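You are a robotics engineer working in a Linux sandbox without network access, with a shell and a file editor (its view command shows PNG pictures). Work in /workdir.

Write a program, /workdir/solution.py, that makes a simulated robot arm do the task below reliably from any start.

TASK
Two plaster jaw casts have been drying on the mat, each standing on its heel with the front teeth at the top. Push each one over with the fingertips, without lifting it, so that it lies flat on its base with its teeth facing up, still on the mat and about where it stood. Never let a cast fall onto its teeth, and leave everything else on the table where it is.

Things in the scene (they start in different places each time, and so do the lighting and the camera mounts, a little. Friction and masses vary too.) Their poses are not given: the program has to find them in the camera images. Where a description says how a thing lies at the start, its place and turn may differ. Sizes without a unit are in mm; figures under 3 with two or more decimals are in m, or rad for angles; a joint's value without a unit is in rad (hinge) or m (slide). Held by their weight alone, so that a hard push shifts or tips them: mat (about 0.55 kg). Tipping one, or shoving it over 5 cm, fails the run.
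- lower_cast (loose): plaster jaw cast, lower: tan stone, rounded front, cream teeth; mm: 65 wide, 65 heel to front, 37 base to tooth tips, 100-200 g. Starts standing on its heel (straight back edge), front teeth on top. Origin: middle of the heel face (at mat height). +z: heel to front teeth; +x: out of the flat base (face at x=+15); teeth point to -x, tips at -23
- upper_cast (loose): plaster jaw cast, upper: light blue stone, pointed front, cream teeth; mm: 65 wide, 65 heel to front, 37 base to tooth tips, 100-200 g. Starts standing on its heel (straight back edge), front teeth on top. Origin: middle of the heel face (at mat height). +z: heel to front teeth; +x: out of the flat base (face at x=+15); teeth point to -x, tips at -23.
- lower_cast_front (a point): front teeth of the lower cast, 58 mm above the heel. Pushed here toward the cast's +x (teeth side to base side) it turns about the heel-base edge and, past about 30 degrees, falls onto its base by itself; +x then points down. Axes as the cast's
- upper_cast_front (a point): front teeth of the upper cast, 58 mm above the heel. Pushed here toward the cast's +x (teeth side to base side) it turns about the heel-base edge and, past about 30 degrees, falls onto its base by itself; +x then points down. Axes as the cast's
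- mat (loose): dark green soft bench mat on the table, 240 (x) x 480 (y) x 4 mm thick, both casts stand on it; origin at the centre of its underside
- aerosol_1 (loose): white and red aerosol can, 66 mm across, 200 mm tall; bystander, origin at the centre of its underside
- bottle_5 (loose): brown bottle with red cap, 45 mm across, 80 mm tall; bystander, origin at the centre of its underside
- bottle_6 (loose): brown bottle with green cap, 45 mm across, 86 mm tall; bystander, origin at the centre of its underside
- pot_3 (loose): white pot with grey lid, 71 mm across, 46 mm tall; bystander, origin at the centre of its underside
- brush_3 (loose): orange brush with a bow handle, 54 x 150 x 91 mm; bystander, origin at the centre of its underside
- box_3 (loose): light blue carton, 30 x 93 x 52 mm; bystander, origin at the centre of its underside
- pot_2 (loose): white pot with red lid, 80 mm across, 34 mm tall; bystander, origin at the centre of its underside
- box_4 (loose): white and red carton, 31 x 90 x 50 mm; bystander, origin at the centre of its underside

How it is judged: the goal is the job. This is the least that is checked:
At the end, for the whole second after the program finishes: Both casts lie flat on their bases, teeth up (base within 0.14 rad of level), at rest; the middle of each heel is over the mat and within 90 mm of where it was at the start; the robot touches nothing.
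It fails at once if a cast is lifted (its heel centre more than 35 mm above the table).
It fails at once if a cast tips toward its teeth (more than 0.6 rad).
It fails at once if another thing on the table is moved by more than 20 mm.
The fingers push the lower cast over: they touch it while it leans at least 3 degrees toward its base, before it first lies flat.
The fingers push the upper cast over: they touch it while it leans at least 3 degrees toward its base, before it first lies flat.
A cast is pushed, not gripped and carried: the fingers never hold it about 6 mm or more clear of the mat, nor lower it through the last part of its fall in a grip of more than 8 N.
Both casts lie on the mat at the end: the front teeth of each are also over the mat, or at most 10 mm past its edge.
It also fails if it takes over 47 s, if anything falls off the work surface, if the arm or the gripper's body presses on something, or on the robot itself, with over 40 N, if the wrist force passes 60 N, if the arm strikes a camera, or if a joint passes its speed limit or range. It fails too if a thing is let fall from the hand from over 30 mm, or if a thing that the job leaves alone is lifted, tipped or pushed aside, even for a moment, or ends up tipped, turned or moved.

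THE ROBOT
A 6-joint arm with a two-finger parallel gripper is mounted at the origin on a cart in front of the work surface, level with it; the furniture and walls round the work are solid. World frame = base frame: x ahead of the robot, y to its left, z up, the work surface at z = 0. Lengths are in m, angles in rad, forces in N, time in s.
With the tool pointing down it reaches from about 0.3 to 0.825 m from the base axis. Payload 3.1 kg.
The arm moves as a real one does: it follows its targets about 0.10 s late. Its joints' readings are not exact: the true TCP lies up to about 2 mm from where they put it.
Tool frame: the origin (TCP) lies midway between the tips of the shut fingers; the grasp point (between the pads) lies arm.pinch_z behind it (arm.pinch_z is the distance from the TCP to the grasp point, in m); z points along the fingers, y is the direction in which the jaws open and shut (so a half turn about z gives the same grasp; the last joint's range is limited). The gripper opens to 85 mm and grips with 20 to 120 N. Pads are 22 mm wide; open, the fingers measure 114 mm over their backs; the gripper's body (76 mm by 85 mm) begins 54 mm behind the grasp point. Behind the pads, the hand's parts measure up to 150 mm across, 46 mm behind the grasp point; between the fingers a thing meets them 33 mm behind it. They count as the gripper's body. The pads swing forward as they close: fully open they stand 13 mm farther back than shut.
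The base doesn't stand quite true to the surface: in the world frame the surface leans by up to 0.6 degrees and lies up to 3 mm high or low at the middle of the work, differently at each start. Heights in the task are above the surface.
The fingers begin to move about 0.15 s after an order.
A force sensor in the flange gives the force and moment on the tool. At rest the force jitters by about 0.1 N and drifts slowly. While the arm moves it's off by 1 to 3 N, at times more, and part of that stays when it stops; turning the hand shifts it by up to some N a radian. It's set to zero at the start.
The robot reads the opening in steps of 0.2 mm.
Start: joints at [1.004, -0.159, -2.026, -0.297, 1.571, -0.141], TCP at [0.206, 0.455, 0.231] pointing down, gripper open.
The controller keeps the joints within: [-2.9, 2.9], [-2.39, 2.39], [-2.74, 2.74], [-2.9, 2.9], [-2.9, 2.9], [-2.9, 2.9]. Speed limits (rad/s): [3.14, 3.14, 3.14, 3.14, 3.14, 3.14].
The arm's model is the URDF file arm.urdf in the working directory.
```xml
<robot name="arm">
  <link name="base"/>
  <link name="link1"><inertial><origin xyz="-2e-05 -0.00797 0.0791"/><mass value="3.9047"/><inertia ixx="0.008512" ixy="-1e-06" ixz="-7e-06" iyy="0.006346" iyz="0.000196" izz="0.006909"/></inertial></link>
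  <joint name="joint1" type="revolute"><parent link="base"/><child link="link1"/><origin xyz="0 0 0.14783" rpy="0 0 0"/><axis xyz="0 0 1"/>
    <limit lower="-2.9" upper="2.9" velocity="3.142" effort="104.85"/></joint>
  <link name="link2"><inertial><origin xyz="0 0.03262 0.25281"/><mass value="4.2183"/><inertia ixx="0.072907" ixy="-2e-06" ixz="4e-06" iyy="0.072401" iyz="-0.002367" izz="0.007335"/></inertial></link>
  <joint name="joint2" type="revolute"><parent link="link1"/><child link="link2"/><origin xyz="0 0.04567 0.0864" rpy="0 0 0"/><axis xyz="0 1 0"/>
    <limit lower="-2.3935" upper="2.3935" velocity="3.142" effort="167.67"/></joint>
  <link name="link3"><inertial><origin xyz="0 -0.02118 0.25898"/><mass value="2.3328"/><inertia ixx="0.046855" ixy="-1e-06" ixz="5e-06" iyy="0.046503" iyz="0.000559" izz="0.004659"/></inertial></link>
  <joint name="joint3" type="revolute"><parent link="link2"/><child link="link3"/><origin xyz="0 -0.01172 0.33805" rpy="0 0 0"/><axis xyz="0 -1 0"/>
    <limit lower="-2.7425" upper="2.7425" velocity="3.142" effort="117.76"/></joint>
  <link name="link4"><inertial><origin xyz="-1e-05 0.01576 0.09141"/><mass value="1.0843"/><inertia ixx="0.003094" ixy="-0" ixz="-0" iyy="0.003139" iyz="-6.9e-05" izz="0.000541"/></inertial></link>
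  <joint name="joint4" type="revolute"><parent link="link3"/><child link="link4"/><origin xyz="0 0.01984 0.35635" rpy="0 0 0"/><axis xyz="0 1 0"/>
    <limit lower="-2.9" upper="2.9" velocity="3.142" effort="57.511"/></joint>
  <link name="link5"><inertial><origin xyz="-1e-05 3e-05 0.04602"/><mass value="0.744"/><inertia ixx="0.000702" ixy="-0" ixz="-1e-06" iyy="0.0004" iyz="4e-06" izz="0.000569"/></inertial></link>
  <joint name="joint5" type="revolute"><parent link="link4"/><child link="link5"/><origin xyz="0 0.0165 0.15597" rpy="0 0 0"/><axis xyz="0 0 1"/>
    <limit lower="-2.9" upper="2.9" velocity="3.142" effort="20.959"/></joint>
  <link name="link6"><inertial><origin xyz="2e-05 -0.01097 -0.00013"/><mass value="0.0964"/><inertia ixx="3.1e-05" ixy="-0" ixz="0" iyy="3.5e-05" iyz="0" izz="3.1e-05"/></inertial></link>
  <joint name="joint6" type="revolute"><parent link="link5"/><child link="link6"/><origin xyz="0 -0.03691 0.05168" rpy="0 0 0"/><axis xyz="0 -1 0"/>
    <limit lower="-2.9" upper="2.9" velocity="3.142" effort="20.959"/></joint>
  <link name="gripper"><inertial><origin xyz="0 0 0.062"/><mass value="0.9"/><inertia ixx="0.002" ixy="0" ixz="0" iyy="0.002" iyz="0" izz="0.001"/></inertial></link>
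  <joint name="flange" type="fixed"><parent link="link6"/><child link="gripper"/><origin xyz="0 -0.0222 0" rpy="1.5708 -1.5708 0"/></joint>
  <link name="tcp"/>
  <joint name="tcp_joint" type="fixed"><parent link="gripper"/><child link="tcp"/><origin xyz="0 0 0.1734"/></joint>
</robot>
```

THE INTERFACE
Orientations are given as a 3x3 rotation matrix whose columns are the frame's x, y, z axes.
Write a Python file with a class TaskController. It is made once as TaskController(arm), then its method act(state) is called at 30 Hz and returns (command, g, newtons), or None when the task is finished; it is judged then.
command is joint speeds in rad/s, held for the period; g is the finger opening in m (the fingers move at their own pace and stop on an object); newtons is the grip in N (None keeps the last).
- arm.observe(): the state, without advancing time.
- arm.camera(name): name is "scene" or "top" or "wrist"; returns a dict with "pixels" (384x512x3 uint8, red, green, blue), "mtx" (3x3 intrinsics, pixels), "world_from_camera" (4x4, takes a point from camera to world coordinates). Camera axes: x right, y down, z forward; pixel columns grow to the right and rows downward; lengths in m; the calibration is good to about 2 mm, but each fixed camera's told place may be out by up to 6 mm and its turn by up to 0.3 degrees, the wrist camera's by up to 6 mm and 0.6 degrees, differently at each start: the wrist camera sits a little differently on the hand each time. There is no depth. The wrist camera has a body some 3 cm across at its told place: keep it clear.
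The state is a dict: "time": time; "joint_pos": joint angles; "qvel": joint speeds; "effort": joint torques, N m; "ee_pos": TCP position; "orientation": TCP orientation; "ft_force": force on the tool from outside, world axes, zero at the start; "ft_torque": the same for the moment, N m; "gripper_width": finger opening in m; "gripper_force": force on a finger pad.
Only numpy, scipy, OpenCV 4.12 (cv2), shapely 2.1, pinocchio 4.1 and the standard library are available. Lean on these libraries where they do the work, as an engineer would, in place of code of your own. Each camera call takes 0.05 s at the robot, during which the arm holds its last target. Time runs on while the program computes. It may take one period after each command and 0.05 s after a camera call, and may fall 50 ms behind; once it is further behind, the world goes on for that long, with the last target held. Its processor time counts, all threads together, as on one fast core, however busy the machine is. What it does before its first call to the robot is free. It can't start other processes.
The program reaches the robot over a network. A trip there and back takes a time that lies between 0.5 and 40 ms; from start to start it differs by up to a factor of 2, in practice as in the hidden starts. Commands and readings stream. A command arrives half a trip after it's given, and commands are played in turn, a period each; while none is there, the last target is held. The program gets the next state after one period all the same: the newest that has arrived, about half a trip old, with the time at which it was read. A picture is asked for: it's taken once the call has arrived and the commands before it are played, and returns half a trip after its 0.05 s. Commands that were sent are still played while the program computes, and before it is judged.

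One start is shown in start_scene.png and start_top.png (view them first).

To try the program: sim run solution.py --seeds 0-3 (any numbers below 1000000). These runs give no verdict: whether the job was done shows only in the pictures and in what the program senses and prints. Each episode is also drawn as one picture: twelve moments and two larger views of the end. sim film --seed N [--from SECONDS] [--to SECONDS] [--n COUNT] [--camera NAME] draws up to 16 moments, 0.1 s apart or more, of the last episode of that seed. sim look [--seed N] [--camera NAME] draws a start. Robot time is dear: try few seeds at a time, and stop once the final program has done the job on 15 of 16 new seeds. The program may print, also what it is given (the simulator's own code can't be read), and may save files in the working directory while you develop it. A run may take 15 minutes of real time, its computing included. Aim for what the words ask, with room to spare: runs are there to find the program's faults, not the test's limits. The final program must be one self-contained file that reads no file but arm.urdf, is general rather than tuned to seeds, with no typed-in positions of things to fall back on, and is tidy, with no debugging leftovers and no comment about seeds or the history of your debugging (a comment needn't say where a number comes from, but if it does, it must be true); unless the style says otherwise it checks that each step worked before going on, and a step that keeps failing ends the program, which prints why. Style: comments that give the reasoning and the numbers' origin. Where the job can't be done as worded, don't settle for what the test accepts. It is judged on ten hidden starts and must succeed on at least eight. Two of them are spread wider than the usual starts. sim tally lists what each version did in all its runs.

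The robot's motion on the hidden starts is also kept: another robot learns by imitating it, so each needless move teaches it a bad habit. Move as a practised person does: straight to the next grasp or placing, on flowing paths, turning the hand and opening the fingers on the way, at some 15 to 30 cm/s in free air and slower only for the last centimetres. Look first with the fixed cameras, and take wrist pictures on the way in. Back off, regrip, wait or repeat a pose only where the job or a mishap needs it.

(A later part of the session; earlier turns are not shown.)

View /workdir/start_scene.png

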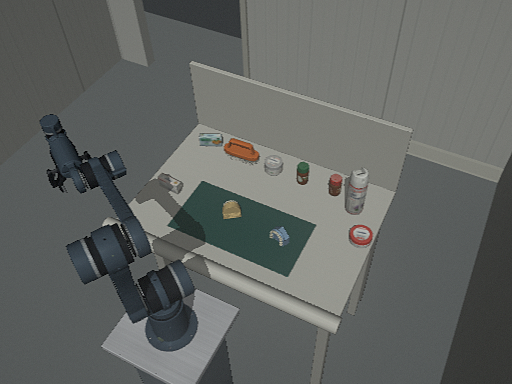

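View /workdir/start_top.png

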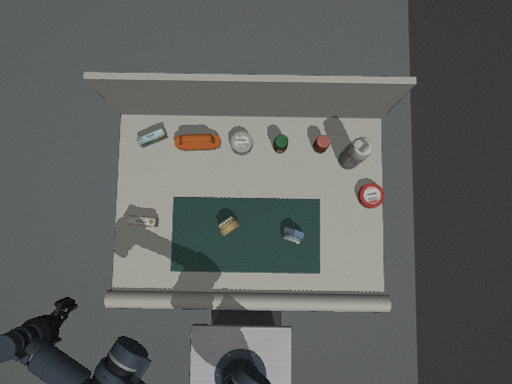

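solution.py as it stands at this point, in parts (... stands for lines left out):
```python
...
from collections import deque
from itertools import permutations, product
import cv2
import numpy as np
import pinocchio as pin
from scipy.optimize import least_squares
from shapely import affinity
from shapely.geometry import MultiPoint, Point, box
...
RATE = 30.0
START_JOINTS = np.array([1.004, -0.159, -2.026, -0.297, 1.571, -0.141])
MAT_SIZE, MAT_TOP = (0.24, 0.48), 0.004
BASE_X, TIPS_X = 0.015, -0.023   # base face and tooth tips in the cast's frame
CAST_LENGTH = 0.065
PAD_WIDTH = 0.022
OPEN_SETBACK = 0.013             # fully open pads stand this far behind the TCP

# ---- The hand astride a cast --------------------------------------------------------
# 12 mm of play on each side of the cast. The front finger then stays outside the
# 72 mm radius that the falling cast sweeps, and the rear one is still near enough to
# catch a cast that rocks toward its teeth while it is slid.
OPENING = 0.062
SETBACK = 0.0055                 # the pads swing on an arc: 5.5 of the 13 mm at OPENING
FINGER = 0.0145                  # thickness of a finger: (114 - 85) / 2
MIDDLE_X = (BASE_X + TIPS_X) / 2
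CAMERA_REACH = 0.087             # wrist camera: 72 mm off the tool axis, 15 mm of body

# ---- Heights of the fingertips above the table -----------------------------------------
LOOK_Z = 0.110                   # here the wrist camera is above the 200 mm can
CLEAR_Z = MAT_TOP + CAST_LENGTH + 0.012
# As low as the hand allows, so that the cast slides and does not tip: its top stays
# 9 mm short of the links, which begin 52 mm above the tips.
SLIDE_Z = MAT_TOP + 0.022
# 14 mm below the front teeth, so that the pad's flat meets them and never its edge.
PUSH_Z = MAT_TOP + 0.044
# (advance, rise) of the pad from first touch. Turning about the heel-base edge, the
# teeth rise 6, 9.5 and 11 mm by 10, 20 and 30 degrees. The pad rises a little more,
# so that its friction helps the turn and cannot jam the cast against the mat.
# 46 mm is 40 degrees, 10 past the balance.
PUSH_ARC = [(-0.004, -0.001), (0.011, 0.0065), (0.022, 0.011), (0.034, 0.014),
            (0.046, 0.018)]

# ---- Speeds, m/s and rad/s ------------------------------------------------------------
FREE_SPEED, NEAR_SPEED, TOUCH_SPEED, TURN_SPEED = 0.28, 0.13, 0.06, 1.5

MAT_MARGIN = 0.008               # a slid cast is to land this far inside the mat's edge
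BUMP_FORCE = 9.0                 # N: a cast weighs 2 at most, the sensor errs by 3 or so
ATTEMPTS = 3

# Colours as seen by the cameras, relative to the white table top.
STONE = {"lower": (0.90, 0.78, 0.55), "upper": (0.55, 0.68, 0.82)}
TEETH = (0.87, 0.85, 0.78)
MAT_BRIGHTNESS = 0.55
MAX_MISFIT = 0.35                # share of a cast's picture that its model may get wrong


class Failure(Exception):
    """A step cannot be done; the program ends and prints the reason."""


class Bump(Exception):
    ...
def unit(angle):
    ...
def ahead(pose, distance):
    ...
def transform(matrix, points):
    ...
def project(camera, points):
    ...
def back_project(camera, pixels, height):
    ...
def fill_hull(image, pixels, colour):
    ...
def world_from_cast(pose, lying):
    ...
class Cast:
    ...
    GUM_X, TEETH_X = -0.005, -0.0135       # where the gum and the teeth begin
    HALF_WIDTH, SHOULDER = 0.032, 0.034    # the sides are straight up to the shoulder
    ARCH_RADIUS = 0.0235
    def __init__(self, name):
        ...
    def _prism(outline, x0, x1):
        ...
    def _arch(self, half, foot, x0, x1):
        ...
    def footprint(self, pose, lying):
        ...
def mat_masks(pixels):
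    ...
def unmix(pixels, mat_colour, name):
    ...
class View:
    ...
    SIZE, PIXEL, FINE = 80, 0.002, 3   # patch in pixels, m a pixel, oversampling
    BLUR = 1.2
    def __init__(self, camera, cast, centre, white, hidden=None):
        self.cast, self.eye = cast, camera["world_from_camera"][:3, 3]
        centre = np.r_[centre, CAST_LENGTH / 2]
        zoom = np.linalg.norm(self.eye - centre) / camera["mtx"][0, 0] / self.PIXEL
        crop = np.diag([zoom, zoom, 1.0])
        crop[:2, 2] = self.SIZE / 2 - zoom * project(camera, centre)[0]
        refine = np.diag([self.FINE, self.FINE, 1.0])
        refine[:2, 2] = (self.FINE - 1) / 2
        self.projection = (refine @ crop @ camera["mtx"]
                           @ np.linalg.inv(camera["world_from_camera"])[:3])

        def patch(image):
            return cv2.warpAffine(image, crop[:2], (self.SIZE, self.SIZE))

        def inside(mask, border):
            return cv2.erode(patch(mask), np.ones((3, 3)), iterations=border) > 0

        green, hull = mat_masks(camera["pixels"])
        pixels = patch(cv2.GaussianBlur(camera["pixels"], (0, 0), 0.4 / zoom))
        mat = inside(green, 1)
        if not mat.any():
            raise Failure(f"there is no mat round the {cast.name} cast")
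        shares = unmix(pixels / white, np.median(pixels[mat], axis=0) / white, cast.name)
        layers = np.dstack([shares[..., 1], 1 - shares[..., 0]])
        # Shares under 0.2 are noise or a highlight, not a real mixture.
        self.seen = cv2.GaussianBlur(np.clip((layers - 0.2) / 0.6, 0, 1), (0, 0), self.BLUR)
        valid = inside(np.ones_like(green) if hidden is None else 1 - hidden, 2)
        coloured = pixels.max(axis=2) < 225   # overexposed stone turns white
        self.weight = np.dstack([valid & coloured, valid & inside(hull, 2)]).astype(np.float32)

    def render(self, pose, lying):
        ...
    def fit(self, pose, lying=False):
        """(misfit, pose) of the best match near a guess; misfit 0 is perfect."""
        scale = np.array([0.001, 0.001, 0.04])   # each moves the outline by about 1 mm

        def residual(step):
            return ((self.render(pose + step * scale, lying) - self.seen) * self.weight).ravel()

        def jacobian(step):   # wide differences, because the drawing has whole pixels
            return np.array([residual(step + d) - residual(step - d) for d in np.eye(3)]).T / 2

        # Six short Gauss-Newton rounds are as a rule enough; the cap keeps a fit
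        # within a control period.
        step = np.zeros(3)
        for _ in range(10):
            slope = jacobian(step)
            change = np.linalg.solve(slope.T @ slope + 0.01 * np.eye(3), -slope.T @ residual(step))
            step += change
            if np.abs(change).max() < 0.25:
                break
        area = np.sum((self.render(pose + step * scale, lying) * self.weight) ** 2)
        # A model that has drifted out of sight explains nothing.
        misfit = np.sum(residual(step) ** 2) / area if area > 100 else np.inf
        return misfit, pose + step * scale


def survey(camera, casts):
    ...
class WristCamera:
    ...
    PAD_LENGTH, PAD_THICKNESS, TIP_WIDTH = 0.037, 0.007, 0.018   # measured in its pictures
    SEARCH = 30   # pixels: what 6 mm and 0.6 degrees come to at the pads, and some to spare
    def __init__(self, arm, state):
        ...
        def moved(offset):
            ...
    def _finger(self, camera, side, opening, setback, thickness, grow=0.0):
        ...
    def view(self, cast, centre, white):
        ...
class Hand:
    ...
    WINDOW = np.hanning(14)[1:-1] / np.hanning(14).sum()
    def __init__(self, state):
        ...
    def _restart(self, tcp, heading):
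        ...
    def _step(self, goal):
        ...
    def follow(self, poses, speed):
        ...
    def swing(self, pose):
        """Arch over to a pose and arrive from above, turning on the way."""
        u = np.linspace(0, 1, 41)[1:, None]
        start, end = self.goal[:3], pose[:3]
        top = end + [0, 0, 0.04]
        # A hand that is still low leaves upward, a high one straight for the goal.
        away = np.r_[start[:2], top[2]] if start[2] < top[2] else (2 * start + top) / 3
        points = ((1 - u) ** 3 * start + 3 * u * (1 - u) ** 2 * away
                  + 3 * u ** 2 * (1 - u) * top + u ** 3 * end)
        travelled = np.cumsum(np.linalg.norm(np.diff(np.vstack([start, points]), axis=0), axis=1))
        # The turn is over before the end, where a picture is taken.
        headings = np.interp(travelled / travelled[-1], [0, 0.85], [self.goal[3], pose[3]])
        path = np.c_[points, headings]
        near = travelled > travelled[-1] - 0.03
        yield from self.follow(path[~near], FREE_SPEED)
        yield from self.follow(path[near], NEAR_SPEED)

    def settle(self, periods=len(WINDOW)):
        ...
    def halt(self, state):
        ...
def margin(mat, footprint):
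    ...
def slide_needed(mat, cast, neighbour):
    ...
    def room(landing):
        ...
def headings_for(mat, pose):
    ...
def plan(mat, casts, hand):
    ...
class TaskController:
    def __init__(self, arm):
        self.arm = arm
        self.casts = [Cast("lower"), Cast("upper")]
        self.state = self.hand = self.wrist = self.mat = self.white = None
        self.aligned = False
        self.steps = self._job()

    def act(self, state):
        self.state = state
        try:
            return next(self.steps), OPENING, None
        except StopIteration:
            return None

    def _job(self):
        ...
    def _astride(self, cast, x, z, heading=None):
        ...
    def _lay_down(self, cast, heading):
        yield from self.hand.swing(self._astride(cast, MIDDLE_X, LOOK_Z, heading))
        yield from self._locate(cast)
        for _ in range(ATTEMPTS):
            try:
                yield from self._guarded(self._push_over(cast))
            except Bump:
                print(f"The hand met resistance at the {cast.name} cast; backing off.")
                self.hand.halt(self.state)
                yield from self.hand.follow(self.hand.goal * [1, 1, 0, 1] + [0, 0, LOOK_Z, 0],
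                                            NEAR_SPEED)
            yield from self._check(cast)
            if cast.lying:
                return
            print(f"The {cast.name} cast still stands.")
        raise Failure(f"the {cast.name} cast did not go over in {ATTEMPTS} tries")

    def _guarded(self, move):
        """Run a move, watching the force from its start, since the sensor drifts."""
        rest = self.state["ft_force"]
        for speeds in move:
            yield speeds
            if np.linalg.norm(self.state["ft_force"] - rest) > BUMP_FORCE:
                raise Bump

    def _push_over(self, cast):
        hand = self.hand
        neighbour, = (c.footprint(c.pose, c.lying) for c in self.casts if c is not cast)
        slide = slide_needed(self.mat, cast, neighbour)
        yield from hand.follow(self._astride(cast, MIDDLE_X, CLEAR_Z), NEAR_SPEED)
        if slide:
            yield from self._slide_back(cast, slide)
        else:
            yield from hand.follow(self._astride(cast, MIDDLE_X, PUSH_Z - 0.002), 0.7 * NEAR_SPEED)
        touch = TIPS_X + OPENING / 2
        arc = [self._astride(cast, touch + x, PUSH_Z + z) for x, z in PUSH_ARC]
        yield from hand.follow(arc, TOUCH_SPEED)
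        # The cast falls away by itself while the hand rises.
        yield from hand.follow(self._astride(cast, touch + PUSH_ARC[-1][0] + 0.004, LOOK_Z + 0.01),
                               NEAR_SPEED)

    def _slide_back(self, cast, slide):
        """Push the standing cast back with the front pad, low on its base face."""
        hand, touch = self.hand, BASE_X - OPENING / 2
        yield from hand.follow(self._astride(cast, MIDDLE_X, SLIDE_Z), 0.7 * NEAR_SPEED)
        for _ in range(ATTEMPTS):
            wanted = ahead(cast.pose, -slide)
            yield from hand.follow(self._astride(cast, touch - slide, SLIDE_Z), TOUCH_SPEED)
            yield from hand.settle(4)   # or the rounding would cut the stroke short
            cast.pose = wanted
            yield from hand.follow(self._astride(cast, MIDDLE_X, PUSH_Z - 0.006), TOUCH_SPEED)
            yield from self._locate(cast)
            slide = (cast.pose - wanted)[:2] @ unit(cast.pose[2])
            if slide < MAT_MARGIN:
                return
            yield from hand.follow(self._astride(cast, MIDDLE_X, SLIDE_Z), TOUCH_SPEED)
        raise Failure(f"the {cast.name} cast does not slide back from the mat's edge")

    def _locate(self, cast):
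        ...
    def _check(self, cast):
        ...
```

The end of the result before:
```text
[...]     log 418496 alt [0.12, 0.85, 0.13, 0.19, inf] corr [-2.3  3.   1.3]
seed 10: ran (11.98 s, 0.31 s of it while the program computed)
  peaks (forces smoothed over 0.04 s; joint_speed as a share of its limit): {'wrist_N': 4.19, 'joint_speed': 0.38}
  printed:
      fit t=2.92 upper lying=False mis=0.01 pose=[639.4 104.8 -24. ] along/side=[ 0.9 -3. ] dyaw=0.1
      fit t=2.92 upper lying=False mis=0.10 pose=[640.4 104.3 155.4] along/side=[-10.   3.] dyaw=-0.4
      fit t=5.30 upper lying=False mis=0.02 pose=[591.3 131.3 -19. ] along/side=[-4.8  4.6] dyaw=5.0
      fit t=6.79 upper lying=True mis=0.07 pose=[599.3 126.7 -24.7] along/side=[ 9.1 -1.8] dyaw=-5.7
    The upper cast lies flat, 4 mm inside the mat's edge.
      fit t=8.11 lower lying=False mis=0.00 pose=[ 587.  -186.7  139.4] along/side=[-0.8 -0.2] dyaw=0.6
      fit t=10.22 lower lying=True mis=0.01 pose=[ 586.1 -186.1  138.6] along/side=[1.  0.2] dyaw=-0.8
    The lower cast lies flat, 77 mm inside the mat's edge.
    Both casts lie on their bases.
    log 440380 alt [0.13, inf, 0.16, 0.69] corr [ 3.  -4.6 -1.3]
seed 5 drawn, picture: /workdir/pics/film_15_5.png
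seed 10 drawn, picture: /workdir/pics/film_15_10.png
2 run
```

```bash
cd /workdir; cat > lg.py <<'E'
import pickle,sys,cv2,numpy as np
np.set_printoptions(precision=1,suppress=True,linewidth=180)
L=pickle.load(open(f'logs/{sys.argv[1]}.pkl','rb'));a,b=map(float,sys.argv[2:4]);k=int(sys.argv[4]) if len(sys.argv)>4 else 2
for st,g in [x for x in L['st'] if a<=x[0]['time']<=b][::k]:
    if g is not None: print(f"{st['time']:.2f}",st['ee_pos']*1e3+[0,0,5.5],g*[1e3,1e3,1e3,57.3],st['ft_force'],round(st['gripper_width']*1e3,1),round(st['gripper_force'],1))
im=[c['pixels'][...,::-1] for n,c in L['pics'][2:]];im+=[im[0]*0]*(-len(im)%3)
cv2.imwrite('m.png',np.vstack([np.hstack(im[i:i+3]) for i in range(0,len(im),3)]))
E
python3 lg.py 418496 2.2 11.5 2; sim film --seed 5 --from 8.3 --to 11.4 --n 16 --camera wrist
```

View /workdir/m.png

```text
2.20 [478.8 138.1 164. ] [496.2 118.  157.3  65.7] [-0.7  0.8 -0.3] 62.0 0.0
2.27 [490.7 124.4 159.9] [508.  104.2 152.8  65.7] [-0.4 -0.2  0.4] 62.0 0.0
2.33 [502.6 110.8 155.5] [519.7  90.6 147.9  65.8] [-0.8 -0.5 -0.1] 62.0 0.0
2.40 [514.4  97.2 150.8] [531.4  77.1 142.7  65.8] [-0.8 -1.6  0.6] 62.0 0.0
2.47 [526.2  83.7 145.8] [542.4  64.2 137.1  65.8] [-0.9 -0.5  0.5] 62.0 0.0
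2.53 [537.4  70.7 140.3] [552.1  52.9 131.6  65.8] [ 0.3 -1.   0.5] 62.0 0.0
2.60 [547.5  58.5 134.7] [559.8  43.9 126.3  65.8] [ 1.3 -0.3  0.8] 62.0 0.0
2.72 [558.1  37.9 127.2] [565.5  37.3 120.9  65.8] [ -0.9 -13.8   0.4] 62.0 0.0
2.78 [560.9  37.5 124.5] [558.1  37.9 127.   66. ] [ 1.4  0.2 -2.2] 62.0 0.0
2.85 [561.8  34.9 128.1] [558.1  37.9 125.6  66. ] [-0.3 -0.5  1.3] 62.0 0.0
2.97 [559.6  36.2 126.3] [558.2  37.9 122.   66. ] [ 0.6 -0.4 -0.5] 62.0 0.0
3.03 [559.9  37.  125.8] [558.8  37.5 116.   66. ] [ 0.8 -0.9  1.6] 62.0 0.0
3.10 [560.5  38.2 121.2] [560.5  36.6 108.6  66.2] [-0.3 -0.   1.5] 62.0 0.0
3.17 [560.8  39.6 113. ] [563.3  35.  101.   66.3] [-0.2 -1.   0.9] 62.0 0.0
3.23 [562.6  41.4 104.9] [566.8  33.1  93.7  66.6] [0.8 0.2 1.7] 62.0 0.0
3.30 [564.1  39.2  95.5] [570.   31.3  86.7  66.8] [ 0.  -0.5  2.6] 62.0 0.0
3.37 [565.1  37.6  86.1] [572.3  30.1  79.9  67. ] [0.2 0.5 0.2] 62.0 0.0
3.43 [567.4  36.2  79.1] [573.4  29.5  73.5  67.1] [-0.5 -0.8  0.1] 62.0 0.0
3.50 [569.4  35.1  73. ] [573.7  29.3  67.3  67.1] [ 0.  -0.7 -0.6] 62.0 0.0
3.57 [571.   33.9  67.4] [573.7  29.3  61.1  67.1] [ 0.4 -0.4  0.3] 62.0 0.0
3.63 [572.6  32.9  62.4] [573.7  29.3  55.   67.1] [-0.6  0.1 -0.2] 62.0 0.0
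3.70 [574.2  32.   57.5] [573.7  29.3  48.9  67.1] [0.4 0.2 0.4] 62.0 0.0
3.77 [575.5  31.   52.3] [573.7  29.3  42.8  67.1] [ 0.1 -1.2  0.5] 62.0 0.0
3.83 [576.   30.3  46.6] [573.6  29.3  36.8  67.1] [ 0.7 -1.1 -0.1] 62.0 0.0
3.90 [575.1  29.9  39.7] [573.   29.6  31.7  67.1] [ 0.3  0.3 -1. ] 62.0 0.0
3.97 [573.9  29.8  33.8] [571.4  30.2  28.2  67.1] [ 0.3 -0.2  0.7] 62.0 0.0
4.03 [572.2  29.9  29.4] [568.8  31.4  26.5  67.1] [ 1.3 -0.8  0.5] 62.0 0.0
4.10 [569.6  30.1  26.9] [565.4  32.8  26.   67.1] [ 0.2 -0.3  0.6] 62.0 0.0
4.17 [566.1  30.4  24.3] [561.7  34.3  26.   67.1] [ 0.7 -0.6  0.7] 62.0 0.0
4.23 [561.2  31.4  22. ] [558.   35.9  26.   67.1] [ 0.7 -0.9 -0.7] 62.0 0.4
4.30 [558.   33.1  22.6] [554.6  37.3  26.   67.1] [ 0.3 -0.9  0.2] 62.0 0.3
4.37 [554.7  35.   23.3] [552.   38.5  26.   67.1] [ 1.7 -0.6  0. ] 62.0 0.3
4.43 [552.1  36.7  24. ] [550.6  39.   26.3  67.1] [ 1.5 -0.5  0.2] 62.0 0.3
4.50 [550.5  37.8  24.8] [550.6  39.   27.2  67.1] [ 0.8 -0.2 -0.3] 62.0 0.3
4.57 [550.5  38.4  26.1] [551.8  38.5  29.   67.1] [ 0.7 -0.4 -0.5] 62.0 0.2
4.63 [551.1  38.4  28. ] [553.7  37.7  31.7  67.1] [ 2.  -0.6 -0. ] 62.0 0.3
4.76 [551.8  38.3  30.5] [555.8  36.8  34.8  67.1] [ 1.   0.1 -0.2] 62.0 0.3
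4.83 [553.2  38.3  32.4] [558.1  35.9  37.9  67.1] [-0.6  0.4 -1.4] 62.0 0.0
4.89 [555.6  37.9  35.4] [560.6  35.   40.9  67.2] [-1.   0.6 -1.6] 62.0 0.0
4.96 [558.8  36.7  39. ] [563.4  34.1  43.5  67.4] [-0.7  0.5 -0.3] 62.0 0.0
5.03 [561.9  35.5  42.1] [566.5  33.   45.8  67.7] [-0.2  1.  -0.3] 62.0 0.0
5.09 [565.   34.2  44.6] [569.8  31.9  47.8  67.9] [-0.   0.8 -0.3] 62.0 0.0
5.16 [568.5  32.8  47.5] [573.1  30.7  49.7  67.9] [ 0.9 -0.2  0.4] 62.0 0.0
5.22 [572.4  31.3  50.7] [576.4  29.3  51.6  68. ] [-0.3 -0.3  0.2] 62.0 0.0
5.29 [576.3  29.8  53.9] [579.8  28.   53.3  68. ] [-0.9 -0.1 -0.5] 62.0 0.2
5.36 [579.7  28.3  55.8] [583.2  26.6  55.   68. ] [-0.3  0.6 -0.1] 62.0 0.2
5.42 [582.8  26.9  56.8] [586.7  25.2  56.6  68. ] [-0.8 -0.  -0.5] 62.0 0.2
5.49 [586.   25.5  57.7] [590.2  23.8  58.   68. ] [-0.3 -0.4 -0.6] 62.0 0.1
5.56 [589.3  24.   58.6] [593.7  22.3  59.3  68. ] [ 0.5 -0.3 -0.2] 62.0 0.1
5.62 [592.7  22.6  59.4] [597.3  20.9  60.4  68. ] [-0.4 -0.3 -0.6] 62.0 0.0
5.69 [596.2  21.1  60.2] [600.9  19.4  61.5  68. ] [-0.1 -0.4 -0.2] 62.0 0.0
5.76 [599.7  19.7  61.1] [604.5  18.   62.6  68. ] [-0.3 -0.4 -0.2] 62.0 0.0
5.83 [603.3  18.4  62. ] [608.   16.6  64.   68. ] [-0.4 -0.5  0.9] 62.0 0.0
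5.89 [606.7  16.9  63.2] [611.1  15.3  66.5  68. ] [-0.2 -0.2 -0.1] 62.0 0.0
5.96 [609.7  15.6  65.2] [613.4  14.4  71.   68. ] [-0.2  0.2  0. ] 62.0 0.0
6.03 [612.1  14.7  68. ] [614.8  13.8  77.9  68. ] [0.2 0.  0.2] 62.0 0.0
6.09 [612.3  14.   70.7] [615.7  13.5  86.3  68. ] [ 0.  -0.2 -2.1] 62.0 0.0
6.16 [613.4  13.7  78.3] [616.3  13.2  95.3  68. ] [ 0.5 -0.2 -0.5] 62.0 0.0
6.28 [615.9  13.3  91.8] [616.8  12.6 104.3  67.9] [ 0.4  0.3 -0.5] 62.0 0.0
6.34 [614.7  13.   97.1] [616.8  10.1 113.4  67.4] [ 0.1 -0.1 -1.7] 62.0 0.0
6.41 [615.4  11.7 106.6] [615.7   3.5 121.9  66.2] [ 0.6 -0.1 -0.4] 62.0 0.0
6.47 [615.2   6.5 116.1] [613.2  -8.2 128.8  64.2] [ 1.   0.  -0.5] 62.0 0.0
6.54 [613.4  -3.7 123.9] [609.7 -24.  133.6  61.6] [ 0.7  0.8 -1.7] 62.0 0.0
6.61 [612.3 -18.6 131.8] [605.7 -41.5 136.5  58.8] [ 0.6  1.2 -1.4] 62.0 0.0
6.67 [610.4 -36.1 138.1] [601.6 -59.3 138.4  56. ] [1.8 0.3 1.9] 62.0 0.0
6.74 [606.3 -54.  140.3] [597.5 -77.3 139.6  53.1] [-0.6 -1.2  0.9] 62.0 0.0
6.81 [602.1 -72.1 141.5] [593.4 -95.2 140.5  50.3] [0.1 0.7 0.4] 62.0 0.0
6.88 [597.9 -90.2 142.5] [ 589.3 -113.2  141.    47.5] [ 1.8  1.9 -0.9] 62.0 0.0
6.94 [ 593.8 -108.3  143.1] [ 585.2 -131.1  141.2   44.6] [ 1.1  1.4 -1.3] 62.0 0.0
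7.01 [ 589.7 -126.4  143.4] [ 581.1 -149.1  141.1   41.8] [ 1.6  0.5 -0. ] 62.0 0.0
7.08 [ 585.4 -144.4  143.4] [ 577.  -167.1  140.7   39. ] [ 0.5 -0.2 -0.1] 62.0 0.0
7.14 [ 580.8 -162.3  143.4] [ 572.9 -185.   140.    36.2] [ 0.5 -0.1 -0.4] 62.0 0.0
7.21 [ 575.6 -179.9  143.2] [ 568.8 -203.   138.9   33.3] [0.4 1.  1.2] 62.0 0.0
7.28 [ 570.2 -197.1  141.2] [ 564.7 -220.9  137.5   30.5] [ 1.8 -1.1  1.3] 62.0 0.0
7.34 [ 565.4 -214.7  139.5] [ 560.6 -238.7  135.6   27.8] [0.9 0.2 0.9] 62.0 0.0
7.41 [ 561.  -232.3  137.5] [ 556.6 -256.3  133.2   25.4] [ 1.8 -1.2  1.1] 62.0 0.0
7.47 [ 556.9 -249.9  135.1] [ 552.9 -272.4  130.2   23.8] [ 3.2 -0.4  0. ] 62.0 0.0
7.54 [ 553.  -266.6  132.5] [ 549.8 -285.9  127.1   23. ] [ 1.1 -1.   0.8] 62.0 0.0
7.61 [ 549.1 -282.1  129.4] [ 547.5 -296.2  123.7   22.7] [ 2.6 -1.4 -0. ] 62.0 0.0
7.72 [ 542.5 -302.3  124.4] [ 545.7 -303.9  119.6   22.7] [ 1.4 -1.5 -0.9] 62.0 0.0
7.79 [ 545.9 -302.   121.9] [ 544.6 -309.3  114.2   22.7] [2.  0.  1.7] 62.0 0.0
7.86 [ 547.  -303.6  116.6] [ 544.2 -312.7  107.4   22.9] [3.7 2.  0.2] 62.0 0.0
7.92 [ 545.4 -309.8  109.7] [ 544.4 -314.3   99.6   23.1] [ 2.6 -0.5 -0.5] 62.0 0.0
7.99 [ 544.6 -315.6  103.1] [ 545.  -315.    91.5   23.3] [ 2.9 -0.3  0. ] 62.0 0.0
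8.06 [ 543.9 -320.8   96.3] [ 545.5 -315.4   83.9   23.6] [ 2.8 -0.6  0.4] 62.0 0.0
8.12 [ 545.8 -319.4   88.7] [ 545.8 -315.6   76.8   23.7] [ 2.8 -0.4 -0. ] 62.0 0.0
8.19 [ 546.5 -317.4   80.3] [ 545.9 -315.7   70.4   23.7] [ 2.7 -0.3 -0.2] 62.0 0.0
8.26 [ 547.1 -315.7   73. ] [ 545.9 -315.7   64.2   23.7] [2.7 0.9 0.1] 62.0 0.0
8.32 [ 547.8 -314.1   66.4] [ 545.9 -315.7   58.1   23.7] [2.6 0.7 0.8] 62.0 0.0
8.39 [ 547.5 -314.2   60.1] [ 545.9 -315.7   52.    23.7] [ 2.5 -0.7 -0.4] 62.0 0.0
8.46 [ 547.2 -314.3   53.8] [ 545.9 -315.7   45.9   23.7] [ 2.4  0.3 -0.4] 62.0 0.0
8.53 [ 547.2 -314.    47.5] [ 545.9 -315.7   39.8   23.7] [ 2.1 -0.3 -0.1] 62.0 0.0
8.59 [ 547.2 -313.7   41.3] [ 545.8 -315.4   34.1   23.7] [2.5 0.8 0.4] 62.0 0.0
8.66 [ 546.8 -313.5   35.4] [ 545.3 -314.4   29.7   23.7] [2.2 0.  0.1] 62.0 0.0
8.72 [ 546.  -312.9   30.4] [ 544.4 -312.3   27.1   23.7] [ 3.3 -0.5 -0.4] 62.0 0.0
8.79 [ 544.6 -311.9   27.3] [ 543.1 -309.2   26.2   23.7] [ 2.6 -0.6  0.2] 62.0 0.0
8.86 [ 542.9 -310.5   25.5] [ 541.5 -305.6   26.    23.7] [ 2.4 -1.   0.9] 62.0 0.0
8.93 [ 539.7 -307.5   22. ] [ 539.9 -302.    26.    23.7] [ 2.6 -0.2 -0. ] 62.0 0.0
8.99 [ 537.1 -304.8   21.2] [ 538.3 -298.3   26.    23.7] [ 2.3 -1.6 -0.1] 62.0 0.3
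9.06 [ 535.7 -302.1   22.3] [ 536.7 -294.6   26.    23.7] [ 2.6 -1.   0.1] 62.0 0.4
9.12 [ 534.2 -298.8   23.4] [ 535.1 -291.    26.    23.7] [ 2.4 -0.6  0.6] 62.0 0.5
9.19 [ 533.1 -294.8   24.2] [ 533.4 -287.3   26.    23.7] [ 2.8 -1.7  0.6] 62.0 0.5
9.26 [ 532.  -290.6   24.8] [ 531.8 -283.7   26.    23.7] [ 2.4 -1.9  0.6] 62.0 0.5
9.32 [ 531.  -286.3   25.2] [ 530.2 -280.    26.    23.7] [ 3.4 -1.   1.3] 62.0 0.5
9.39 [ 529.8 -282.1   25.5] [ 528.6 -276.3   26.    23.7] [ 2.5 -1.6  0.3] 62.0 0.6
9.46 [ 528.5 -278.1   25.7] [ 527.  -272.7   26.    23.7] [ 2.4 -1.1  0.5] 62.0 0.6
9.53 [ 527.  -274.1   25.8] [ 525.4 -269.    26.    23.7] [ 2.6 -2.1  0.3] 62.0 0.6
9.59 [ 525.5 -270.3   25.8] [ 523.8 -265.4   26.    23.7] [ 2.2 -2.   1.5] 62.0 0.6
9.66 [ 524.  -266.5   25.8] [ 522.5 -262.4   26.    23.7] [ 2.8 -1.8  1.4] 62.0 0.6
9.72 [ 522.7 -263.2   25.8] [ 521.6 -260.3   26.1   23.7] [ 3.6 -1.   0.4] 62.0 0.6
9.79 [ 521.7 -260.8   25.8] [ 521.3 -259.6   26.6   23.7] [ 3.2 -1.5  0.5] 62.0 0.6
9.86 [ 521.2 -259.7   26.1] [ 521.6 -260.3   28.    23.7] [ 2.6 -0.9  0.3] 62.0 0.4
9.93 [ 521.6 -259.9   27.4] [ 522.2 -261.9   30.3   23.7] [ 2.7 -0.3 -0.2] 62.0 0.2
9.99 [ 521.2 -259.6   28.3] [ 523.1 -263.9   33.2   23.7] [ 2.9 -1.3  0.3] 62.0 0.5
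10.11 [ 522.1 -260.3   30.9] [ 524.1 -266.1   36.4   23.7] [ 3.  -0.3 -0.6] 62.0 0.2
10.18 [ 523.3 -261.7   33.4] [ 525.3 -268.3   39.5   23.3] [ 1.9 -0.4 -0.4] 62.0 0.2
10.24 [ 525.1 -264.    37.1] [ 526.7 -270.5   42.5   22.5] [ 1.6 -0.6 -0.8] 62.0 0.0
10.31 [ 526.9 -266.5   40.7] [ 528.3 -272.9   45.2   21.4] [ 2.1  0.2 -0. ] 62.0 0.0
10.38 [ 528.4 -269.7   43.7] [ 529.9 -275.6   47.6   20.4] [ 1.7 -0.4 -0.1] 62.0 0.0
10.44 [ 529.8 -273.1   46.3] [ 531.3 -278.7   49.6   20. ] [1.6 1.  0.1] 62.0 0.0
10.51 [ 531.1 -276.7   48.8] [ 532.6 -282.1   51.5   19.8] [ 1.8  0.4 -0.4] 62.0 0.0
10.57 [ 532.5 -280.5   51.7] [ 533.8 -285.5   53.2   19.8] [ 2.2 -0.4 -0.6] 62.0 0.0
10.64 [ 533.9 -284.5   54.6] [ 535.1 -289.    54.9   19.8] [ 2.1  0.5 -0.6] 62.0 0.0
10.71 [ 535.4 -288.2   57.4] [ 536.3 -292.5   56.5   19.8] [1.9 0.4 0.2] 62.0 0.1
10.78 [ 537.  -291.6   59.1] [ 537.6 -296.    58.    19.8] [1.9 0.2 0.7] 62.0 0.3
10.84 [ 538.5 -294.4   59.9] [ 538.9 -299.7   59.2   19.8] [1.7 0.6 0.3] 62.0 0.2
10.91 [ 539.8 -297.5   60.5] [ 540.2 -303.3   60.4   19.8] [1.3 0.1 0.3] 62.0 0.2
10.97 [ 540.8 -301.3   61. ] [ 541.6 -307.    61.4   19.8] [2.4 0.6 0.4] 62.0 0.1
11.04 [ 541.7 -305.2   61.6] [ 542.9 -310.7   62.6   19.8] [2.3 0.3 1. ] 62.0 0.1
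11.11 [ 542.8 -309.1   62.3] [ 544.2 -314.3   64.    19.8] [ 2.5  0.5 -0.2] 62.0 0.0
11.18 [ 543.8 -312.8   63.4] [ 545.3 -317.4   66.5   19.8] [ 2.3  0.2 -0.6] 62.0 0.0
11.24 [ 544.7 -316.    65.3] [ 546.2 -319.8   71.    19.8] [ 3.  -0.  -0.9] 62.0 0.0
11.31 [ 545.5 -318.6   67.8] [ 546.7 -321.2   77.9   19.8] [ 2.9  0.2 -0.1] 62.0 0.0
11.38 [ 544.7 -319.5   70.4] [ 547.  -322.1   86.3   19.8] [ 1.9  0.3 -2.4] 62.0 0.0
11.44 [ 545.3 -320.7   78.2] [ 547.2 -322.7   95.3   19.8] [ 2.4 -0.3 -0.5] 62.0 0.0
picture: /workdir/pics/part_0_5.png
```

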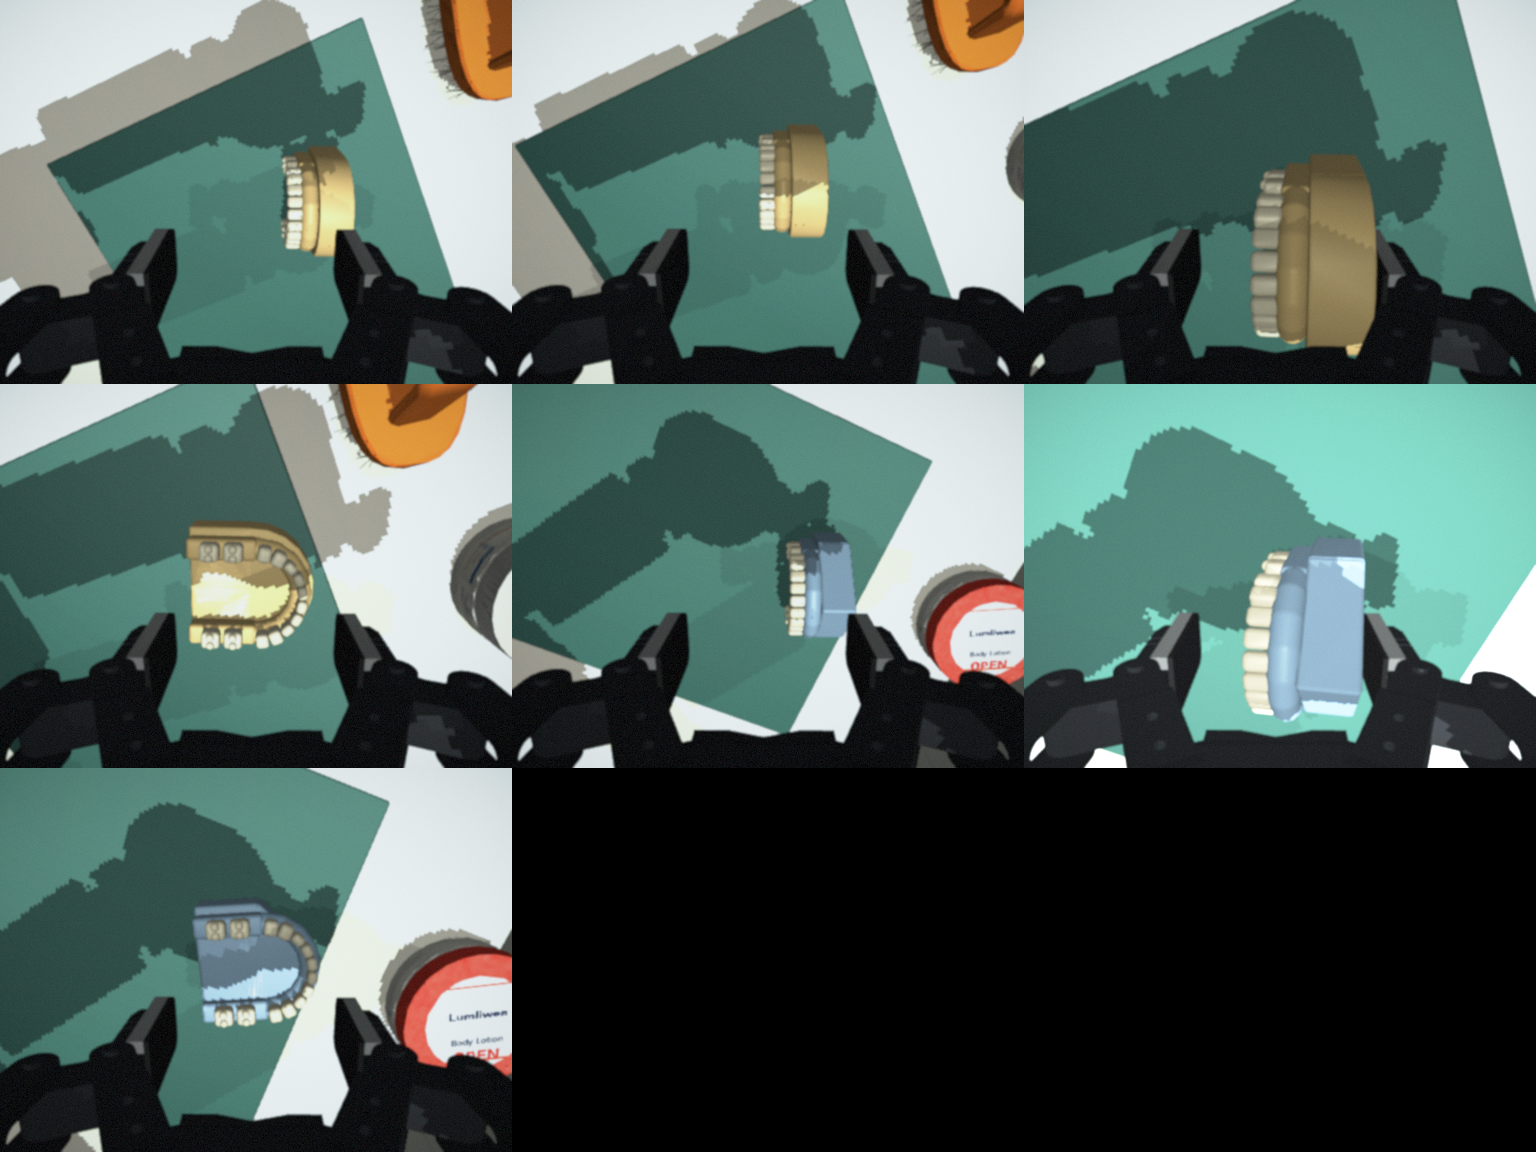

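View /workdir/pics/part_0_5.png

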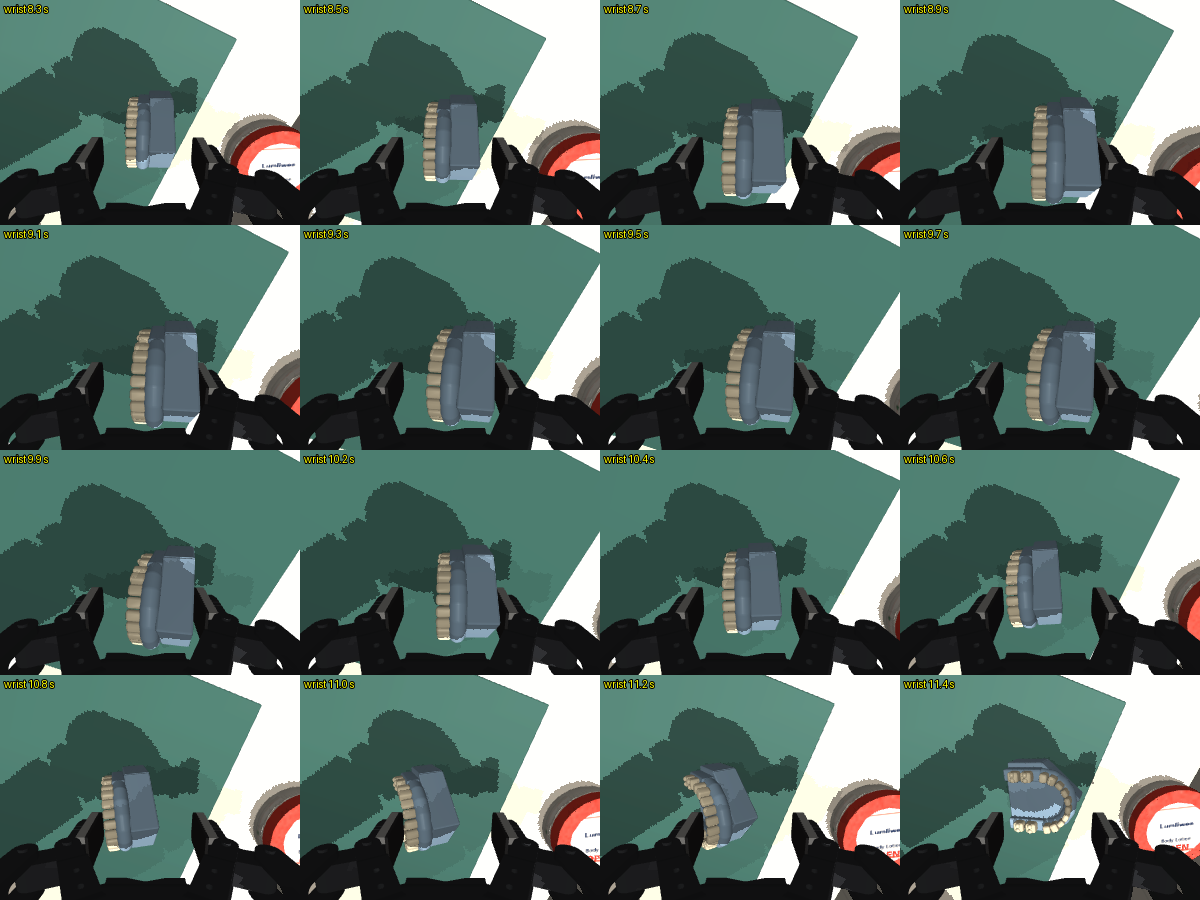

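```bash
cd /workdir; python3 - <<'E'
s=open('solution.py').read()
def rep(a,b):
    global s
    assert s.count(a)==1,a
    s=s.replace(a,b)
rep('''# 12 mm of play on each side of the cast. The front finger then stays outside the
# 72 mm radius that the falling cast sweeps, and the rear one is still near enough to
# catch a cast that rocks toward its teeth while it is slid.
OPENING = 0.062
SETBACK = 0.0055                 # the pads swing on an arc: 5.5 of the 13 mm at OPENING
''','''# 12 mm of play on each side of the cast on the way down, and the front finger stays
# outside the 72 mm radius that the falling cast sweeps.
OPENING = 0.062
# For sliding: 5 mm more than the cast, so that it is not gripped, yet the rear pad
# stops it within about 8 degrees if it rocks toward its teeth.
SLIDE_OPENING = 0.042
# The pads swing on an arc: this much of OPEN_SETBACK is left at the two openings.
SETBACK, SLIDE_SETBACK = 0.0055, 0.0017
''')
rep('''its top stays
# 9 mm short of the links, which begin 52 mm above the tips.
SLIDE_Z = MAT_TOP + 0.022''','''its top stays
# 11 mm short of the links, which begin 52 mm above the tips.
SLIDE_Z = MAT_TOP + 0.024 + (SETBACK - SLIDE_SETBACK)''')
rep("# ---- Heights of the fingertips above the table -----------------------------------------","# ---- Heights above the table of the fingertips, as they stand at OPENING ---------------")
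rep("LOOK_Z = 0.110 ","LOOK_Z = 0.105 ")
rep("FREE_SPEED, NEAR_SPEED, TOUCH_SPEED, TURN_SPEED = 0.28, 0.13, 0.06, 1.5","FREE_SPEED, NEAR_SPEED, ASTRIDE_SPEED, TOUCH_SPEED = 0.28, 0.14, 0.10, 0.06\nTURN_SPEED = 1.5")
rep("MAX_MISFIT = 0.35 ","MAX_MISFIT = 0.25 ")
s=s.replace("0.7 * NEAR_SPEED","ASTRIDE_SPEED")
rep('''        valid = inside(np.ones_like(green) if hidden is None else 1 - hidden, 2)
''','''        free = camera["pixels"].max(axis=2) > 35   # only the hand is darker than this
        valid = inside((free if hidden is None else free & (hidden == 0)).astype(np.uint8), 2)
''')
rep('''        near = travelled > travelled[-1] - 0.03
''','''        # The arm holds still for that picture, which would jolt it at full speed.
        near = travelled > travelled[-1] - 0.045
''')
rep("top = end + [0, 0, 0.04]","top = end + [0, 0, 0.06]")
rep('''        self.aligned = False
''','''        self.opening, self.aligned = OPENING, False
''')
rep("return next(self.steps), OPENING, None","return next(self.steps), self.opening, None")
rep('''                self.hand.halt(self.state)
''','''                self.hand.halt(self.state)
                self.opening = OPENING
''')
rep('''        rest = self.state["ft_force"]
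        for speeds in move:
            yield speeds
            if np.linalg.norm(self.state["ft_force"] - rest) > BUMP_FORCE:
                raise Bump
''','''        rest = self.force
        for speeds in move:
            yield speeds
            if np.linalg.norm(self.force - rest) > BUMP_FORCE:
                raise Bump
''')
rep('''        self.state = state
        try:''','''        self.state = state
        self.forces.append(state["ft_force"])
        try:''')
rep('''        self.steps = self._job()
''','''        self.forces = deque(maxlen=3)
        self.steps = self._job()

    @property
    def force(self):
        """The wrist force without the one-period spike of a jolt."""
        return np.median(self.forces, axis=0)
''')
a=s.index("        hand, touch = self.hand, BASE_X - OPENING / 2");b=s.index("        raise Failure(f\"the {cast.name} cast does not slide")
s=s[:a]+'''        hand, touch = self.hand, BASE_X - SLIDE_OPENING / 2
        for _ in range(ATTEMPTS):
            wanted = ahead(cast.pose, -slide)
            yield from hand.follow(self._astride(cast, MIDDLE_X, SLIDE_Z), ASTRIDE_SPEED)
            self.opening = SLIDE_OPENING
            yield from hand.settle(3)   # the fingers start late
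            yield from hand.follow(self._astride(cast, touch - slide, SLIDE_Z), TOUCH_SPEED)
            yield from hand.settle(6)   # or the rounding would cut the stroke short
            self.opening = OPENING
            cast.pose = wanted
            yield from hand.follow(self._astride(cast, MIDDLE_X + 0.006, PUSH_Z - 0.002),
                                   0.7 * TOUCH_SPEED)
            yield from self._locate(cast)
            slide = (cast.pose - wanted)[:2] @ unit(cast.pose[2])
            if slide < MAT_MARGIN:
                return
'''+s[b:]
rep('''        for _ in range(ATTEMPTS):
            view = self.wrist.view(cast, ahead(cast.pose, 0.03)[:2], self.white)
            misfit, pose, lying = min(((*view.fit(cast.pose, lying), lying) for lying in (True, False)),
                                      key=lambda fit: fit[0])
            if misfit < MAX_MISFIT:
                break
            yield from self.hand.settle()   # it may still have been falling
''','''        for look in range(ATTEMPTS):
            view = self.wrist.view(cast, ahead(cast.pose, 0.03)[:2], self.white)
            fits = [(*view.fit(cast.pose, lying), lying) for lying in (True, False)]
            misfit, pose, lying = min(fits, key=lambda fit: fit[0])
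            # At the first look it may still be falling: 'standing' takes a second one.
            if misfit < MAX_MISFIT and (lying or look > 0):
                break
            yield from self.hand.settle()
''')
rep('''        # Six short Gauss-Newton rounds are as a rule enough; the cap keeps a fit
        # within a control period.
''','''        # Gauss-Newton, capped so that a fit on the move does not hold up the arm.
''')
open('solution.py','w').write(s)
E
cat solution.py dbg_tail.py > dbg.py; sim run dbg.py --seeds 5,9,0
```

```text
seed 5: ran (12.67 s, 0.32 s of it while the program computed)
  peaks (forces smoothed over 0.04 s; joint_speed as a share of its limit): {'wrist_N': 3.17, 'joint_speed': 0.2}
  printed:
      fit t=2.69 lower lying=False mis=0.00 pose=[577.1  27.7 336.8] along/side=[0.9 0.5] dyaw=1.0
      fit t=2.69 lower lying=False mis=0.12 pose=[575.6  29.2 514.1] along/side=[-6.9 -1.3] dyaw=-1.6
      fit t=4.38 lower lying=False mis=0.01 pose=[565.1  32.6 338.4] along/side=[ 1.1 -0.2] dyaw=1.6
      fit t=4.38 lower lying=False mis=0.07 pose=[564.2  32.2 521.4] along/side=[-8.4  0.9] dyaw=4.6
      fit t=5.72 lower lying=True mis=0.05 pose=[565.8  33.1 335.6] along/side=[0.4 0.8] dyaw=-2.8
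    The lower cast lies flat, 9 mm inside the mat's edge.
      fit t=7.22 upper lying=False mis=0.02 pose=[ 547.6 -319.6  294.1] along/side=[2.8 1.6] dyaw=1.3
      fit t=9.50 upper lying=False mis=0.03 pose=[ 531.7 -276.3  295.8] along/side=[4.  3.1] dyaw=1.8
      fit t=10.92 upper lying=True mis=0.03 pose=[ 532.  -276.9  292.8] along/side=[ 0.7 -0. ] dyaw=-3.0
    The upper cast lies flat, 6 mm inside the mat's edge.
    Both casts lie on their bases.
    log 418496 alt [0.61, 0.12, 0.13, 0.55] corr [-2.3  3.   1.3]
seed 9: ran (10.75 s, 0.28 s of it while the program computed)
  peaks (forces smoothed over 0.04 s; joint_speed as a share of its limit): {'wrist_N': 3.37, 'joint_speed': 0.63}
  printed:
      fit t=2.36 lower lying=False mis=0.01 pose=[422.1 201.2 201. ] along/side=[7.8 1.6] dyaw=0.5
      fit t=4.24 lower lying=False mis=0.01 pose=[444.9 208.4 201.5] along/side=[2.1 1.4] dyaw=0.5
      fit t=4.24 lower lying=False mis=0.09 pose=[442.3 208.2 391.3] along/side=[-12.6  -0.6] dyaw=10.3
      fit t=5.62 lower lying=True mis=0.01 pose=[443.  209.1 200.7] along/side=[ 1.5 -1.3] dyaw=-0.8
    The lower cast lies flat, 7 mm inside the mat's edge.
      fit t=7.01 upper lying=False mis=0.00 pose=[475.2 -94.1  97.5] along/side=[ 1.6 -2.4] dyaw=0.7
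      fit t=9.00 upper lying=True mis=0.02 pose=[473.1 -92.4  96.6] along/side=[1.9 1.9] dyaw=-0.9
    The upper cast lies flat, 78 mm inside the mat's edge.
    Both casts lie on their bases.
    log 425212 alt [0.14, 0.57, 0.15, 0.56] corr [-3.2 -2.4  3.1]
seed 0: ran (12.42 s, 0.31 s of it while the program computed)
  peaks (forces smoothed over 0.04 s; joint_speed as a share of its limit): {'wrist_N': 3.26, 'joint_speed': 0.28}
  printed:
      fit t=2.88 upper lying=False mis=0.01 pose=[571.2 -43.4   2.6] along/side=[-4.   0.3] dyaw=1.3
      fit t=4.83 upper lying=False mis=0.00 pose=[544.  -45.5   3.5] along/side=[ 2.8 -0.9] dyaw=1.0
      fit t=4.83 upper lying=False mis=0.12 pose=[541.8 -45.2 184.1] along/side=[-8.6  0.6] dyaw=1.5
      fit t=6.22 upper lying=True mis=0.03 pose=[544.4 -46.5   3.4] along/side=[ 0.3 -1.1] dyaw=-0.1
    The upper cast lies flat, 6 mm inside the mat's edge.
      fit t=7.43 lower lying=False mis=0.00 pose=[ 561.5 -289.5   -0.7] along/side=[1.  0.5] dyaw=0.8
      fit t=9.26 lower lying=False mis=0.00 pose=[ 5.427e+02 -2.910e+02  3.000e-01] along/side=[ 3.3 -1.7] dyaw=1.0
      fit t=9.26 lower lying=False mis=0.10 pose=[ 542.9 -292.1  185.1] along/side=[-11.5   2.8] dyaw=5.7
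      fit t=10.68 lower lying=True mis=0.01 pose=[ 542.  -291.1   -0.8] along/side=[-0.8 -0.1] dyaw=-1.1
    The lower cast lies flat, 8 mm inside the mat's edge.
    Both casts lie on their bases.
    log 442088 alt [0.13, 0.54, 0.15, 0.55] corr [-2.8 -5.9  3.1]
seed 0 drawn, picture: /workdir/pics/film_18_0.png
seed 5 drawn, picture: /workdir/pics/film_18_5.png
seed 9 drawn, picture: /workdir/pics/film_18_9.png
3 run
```

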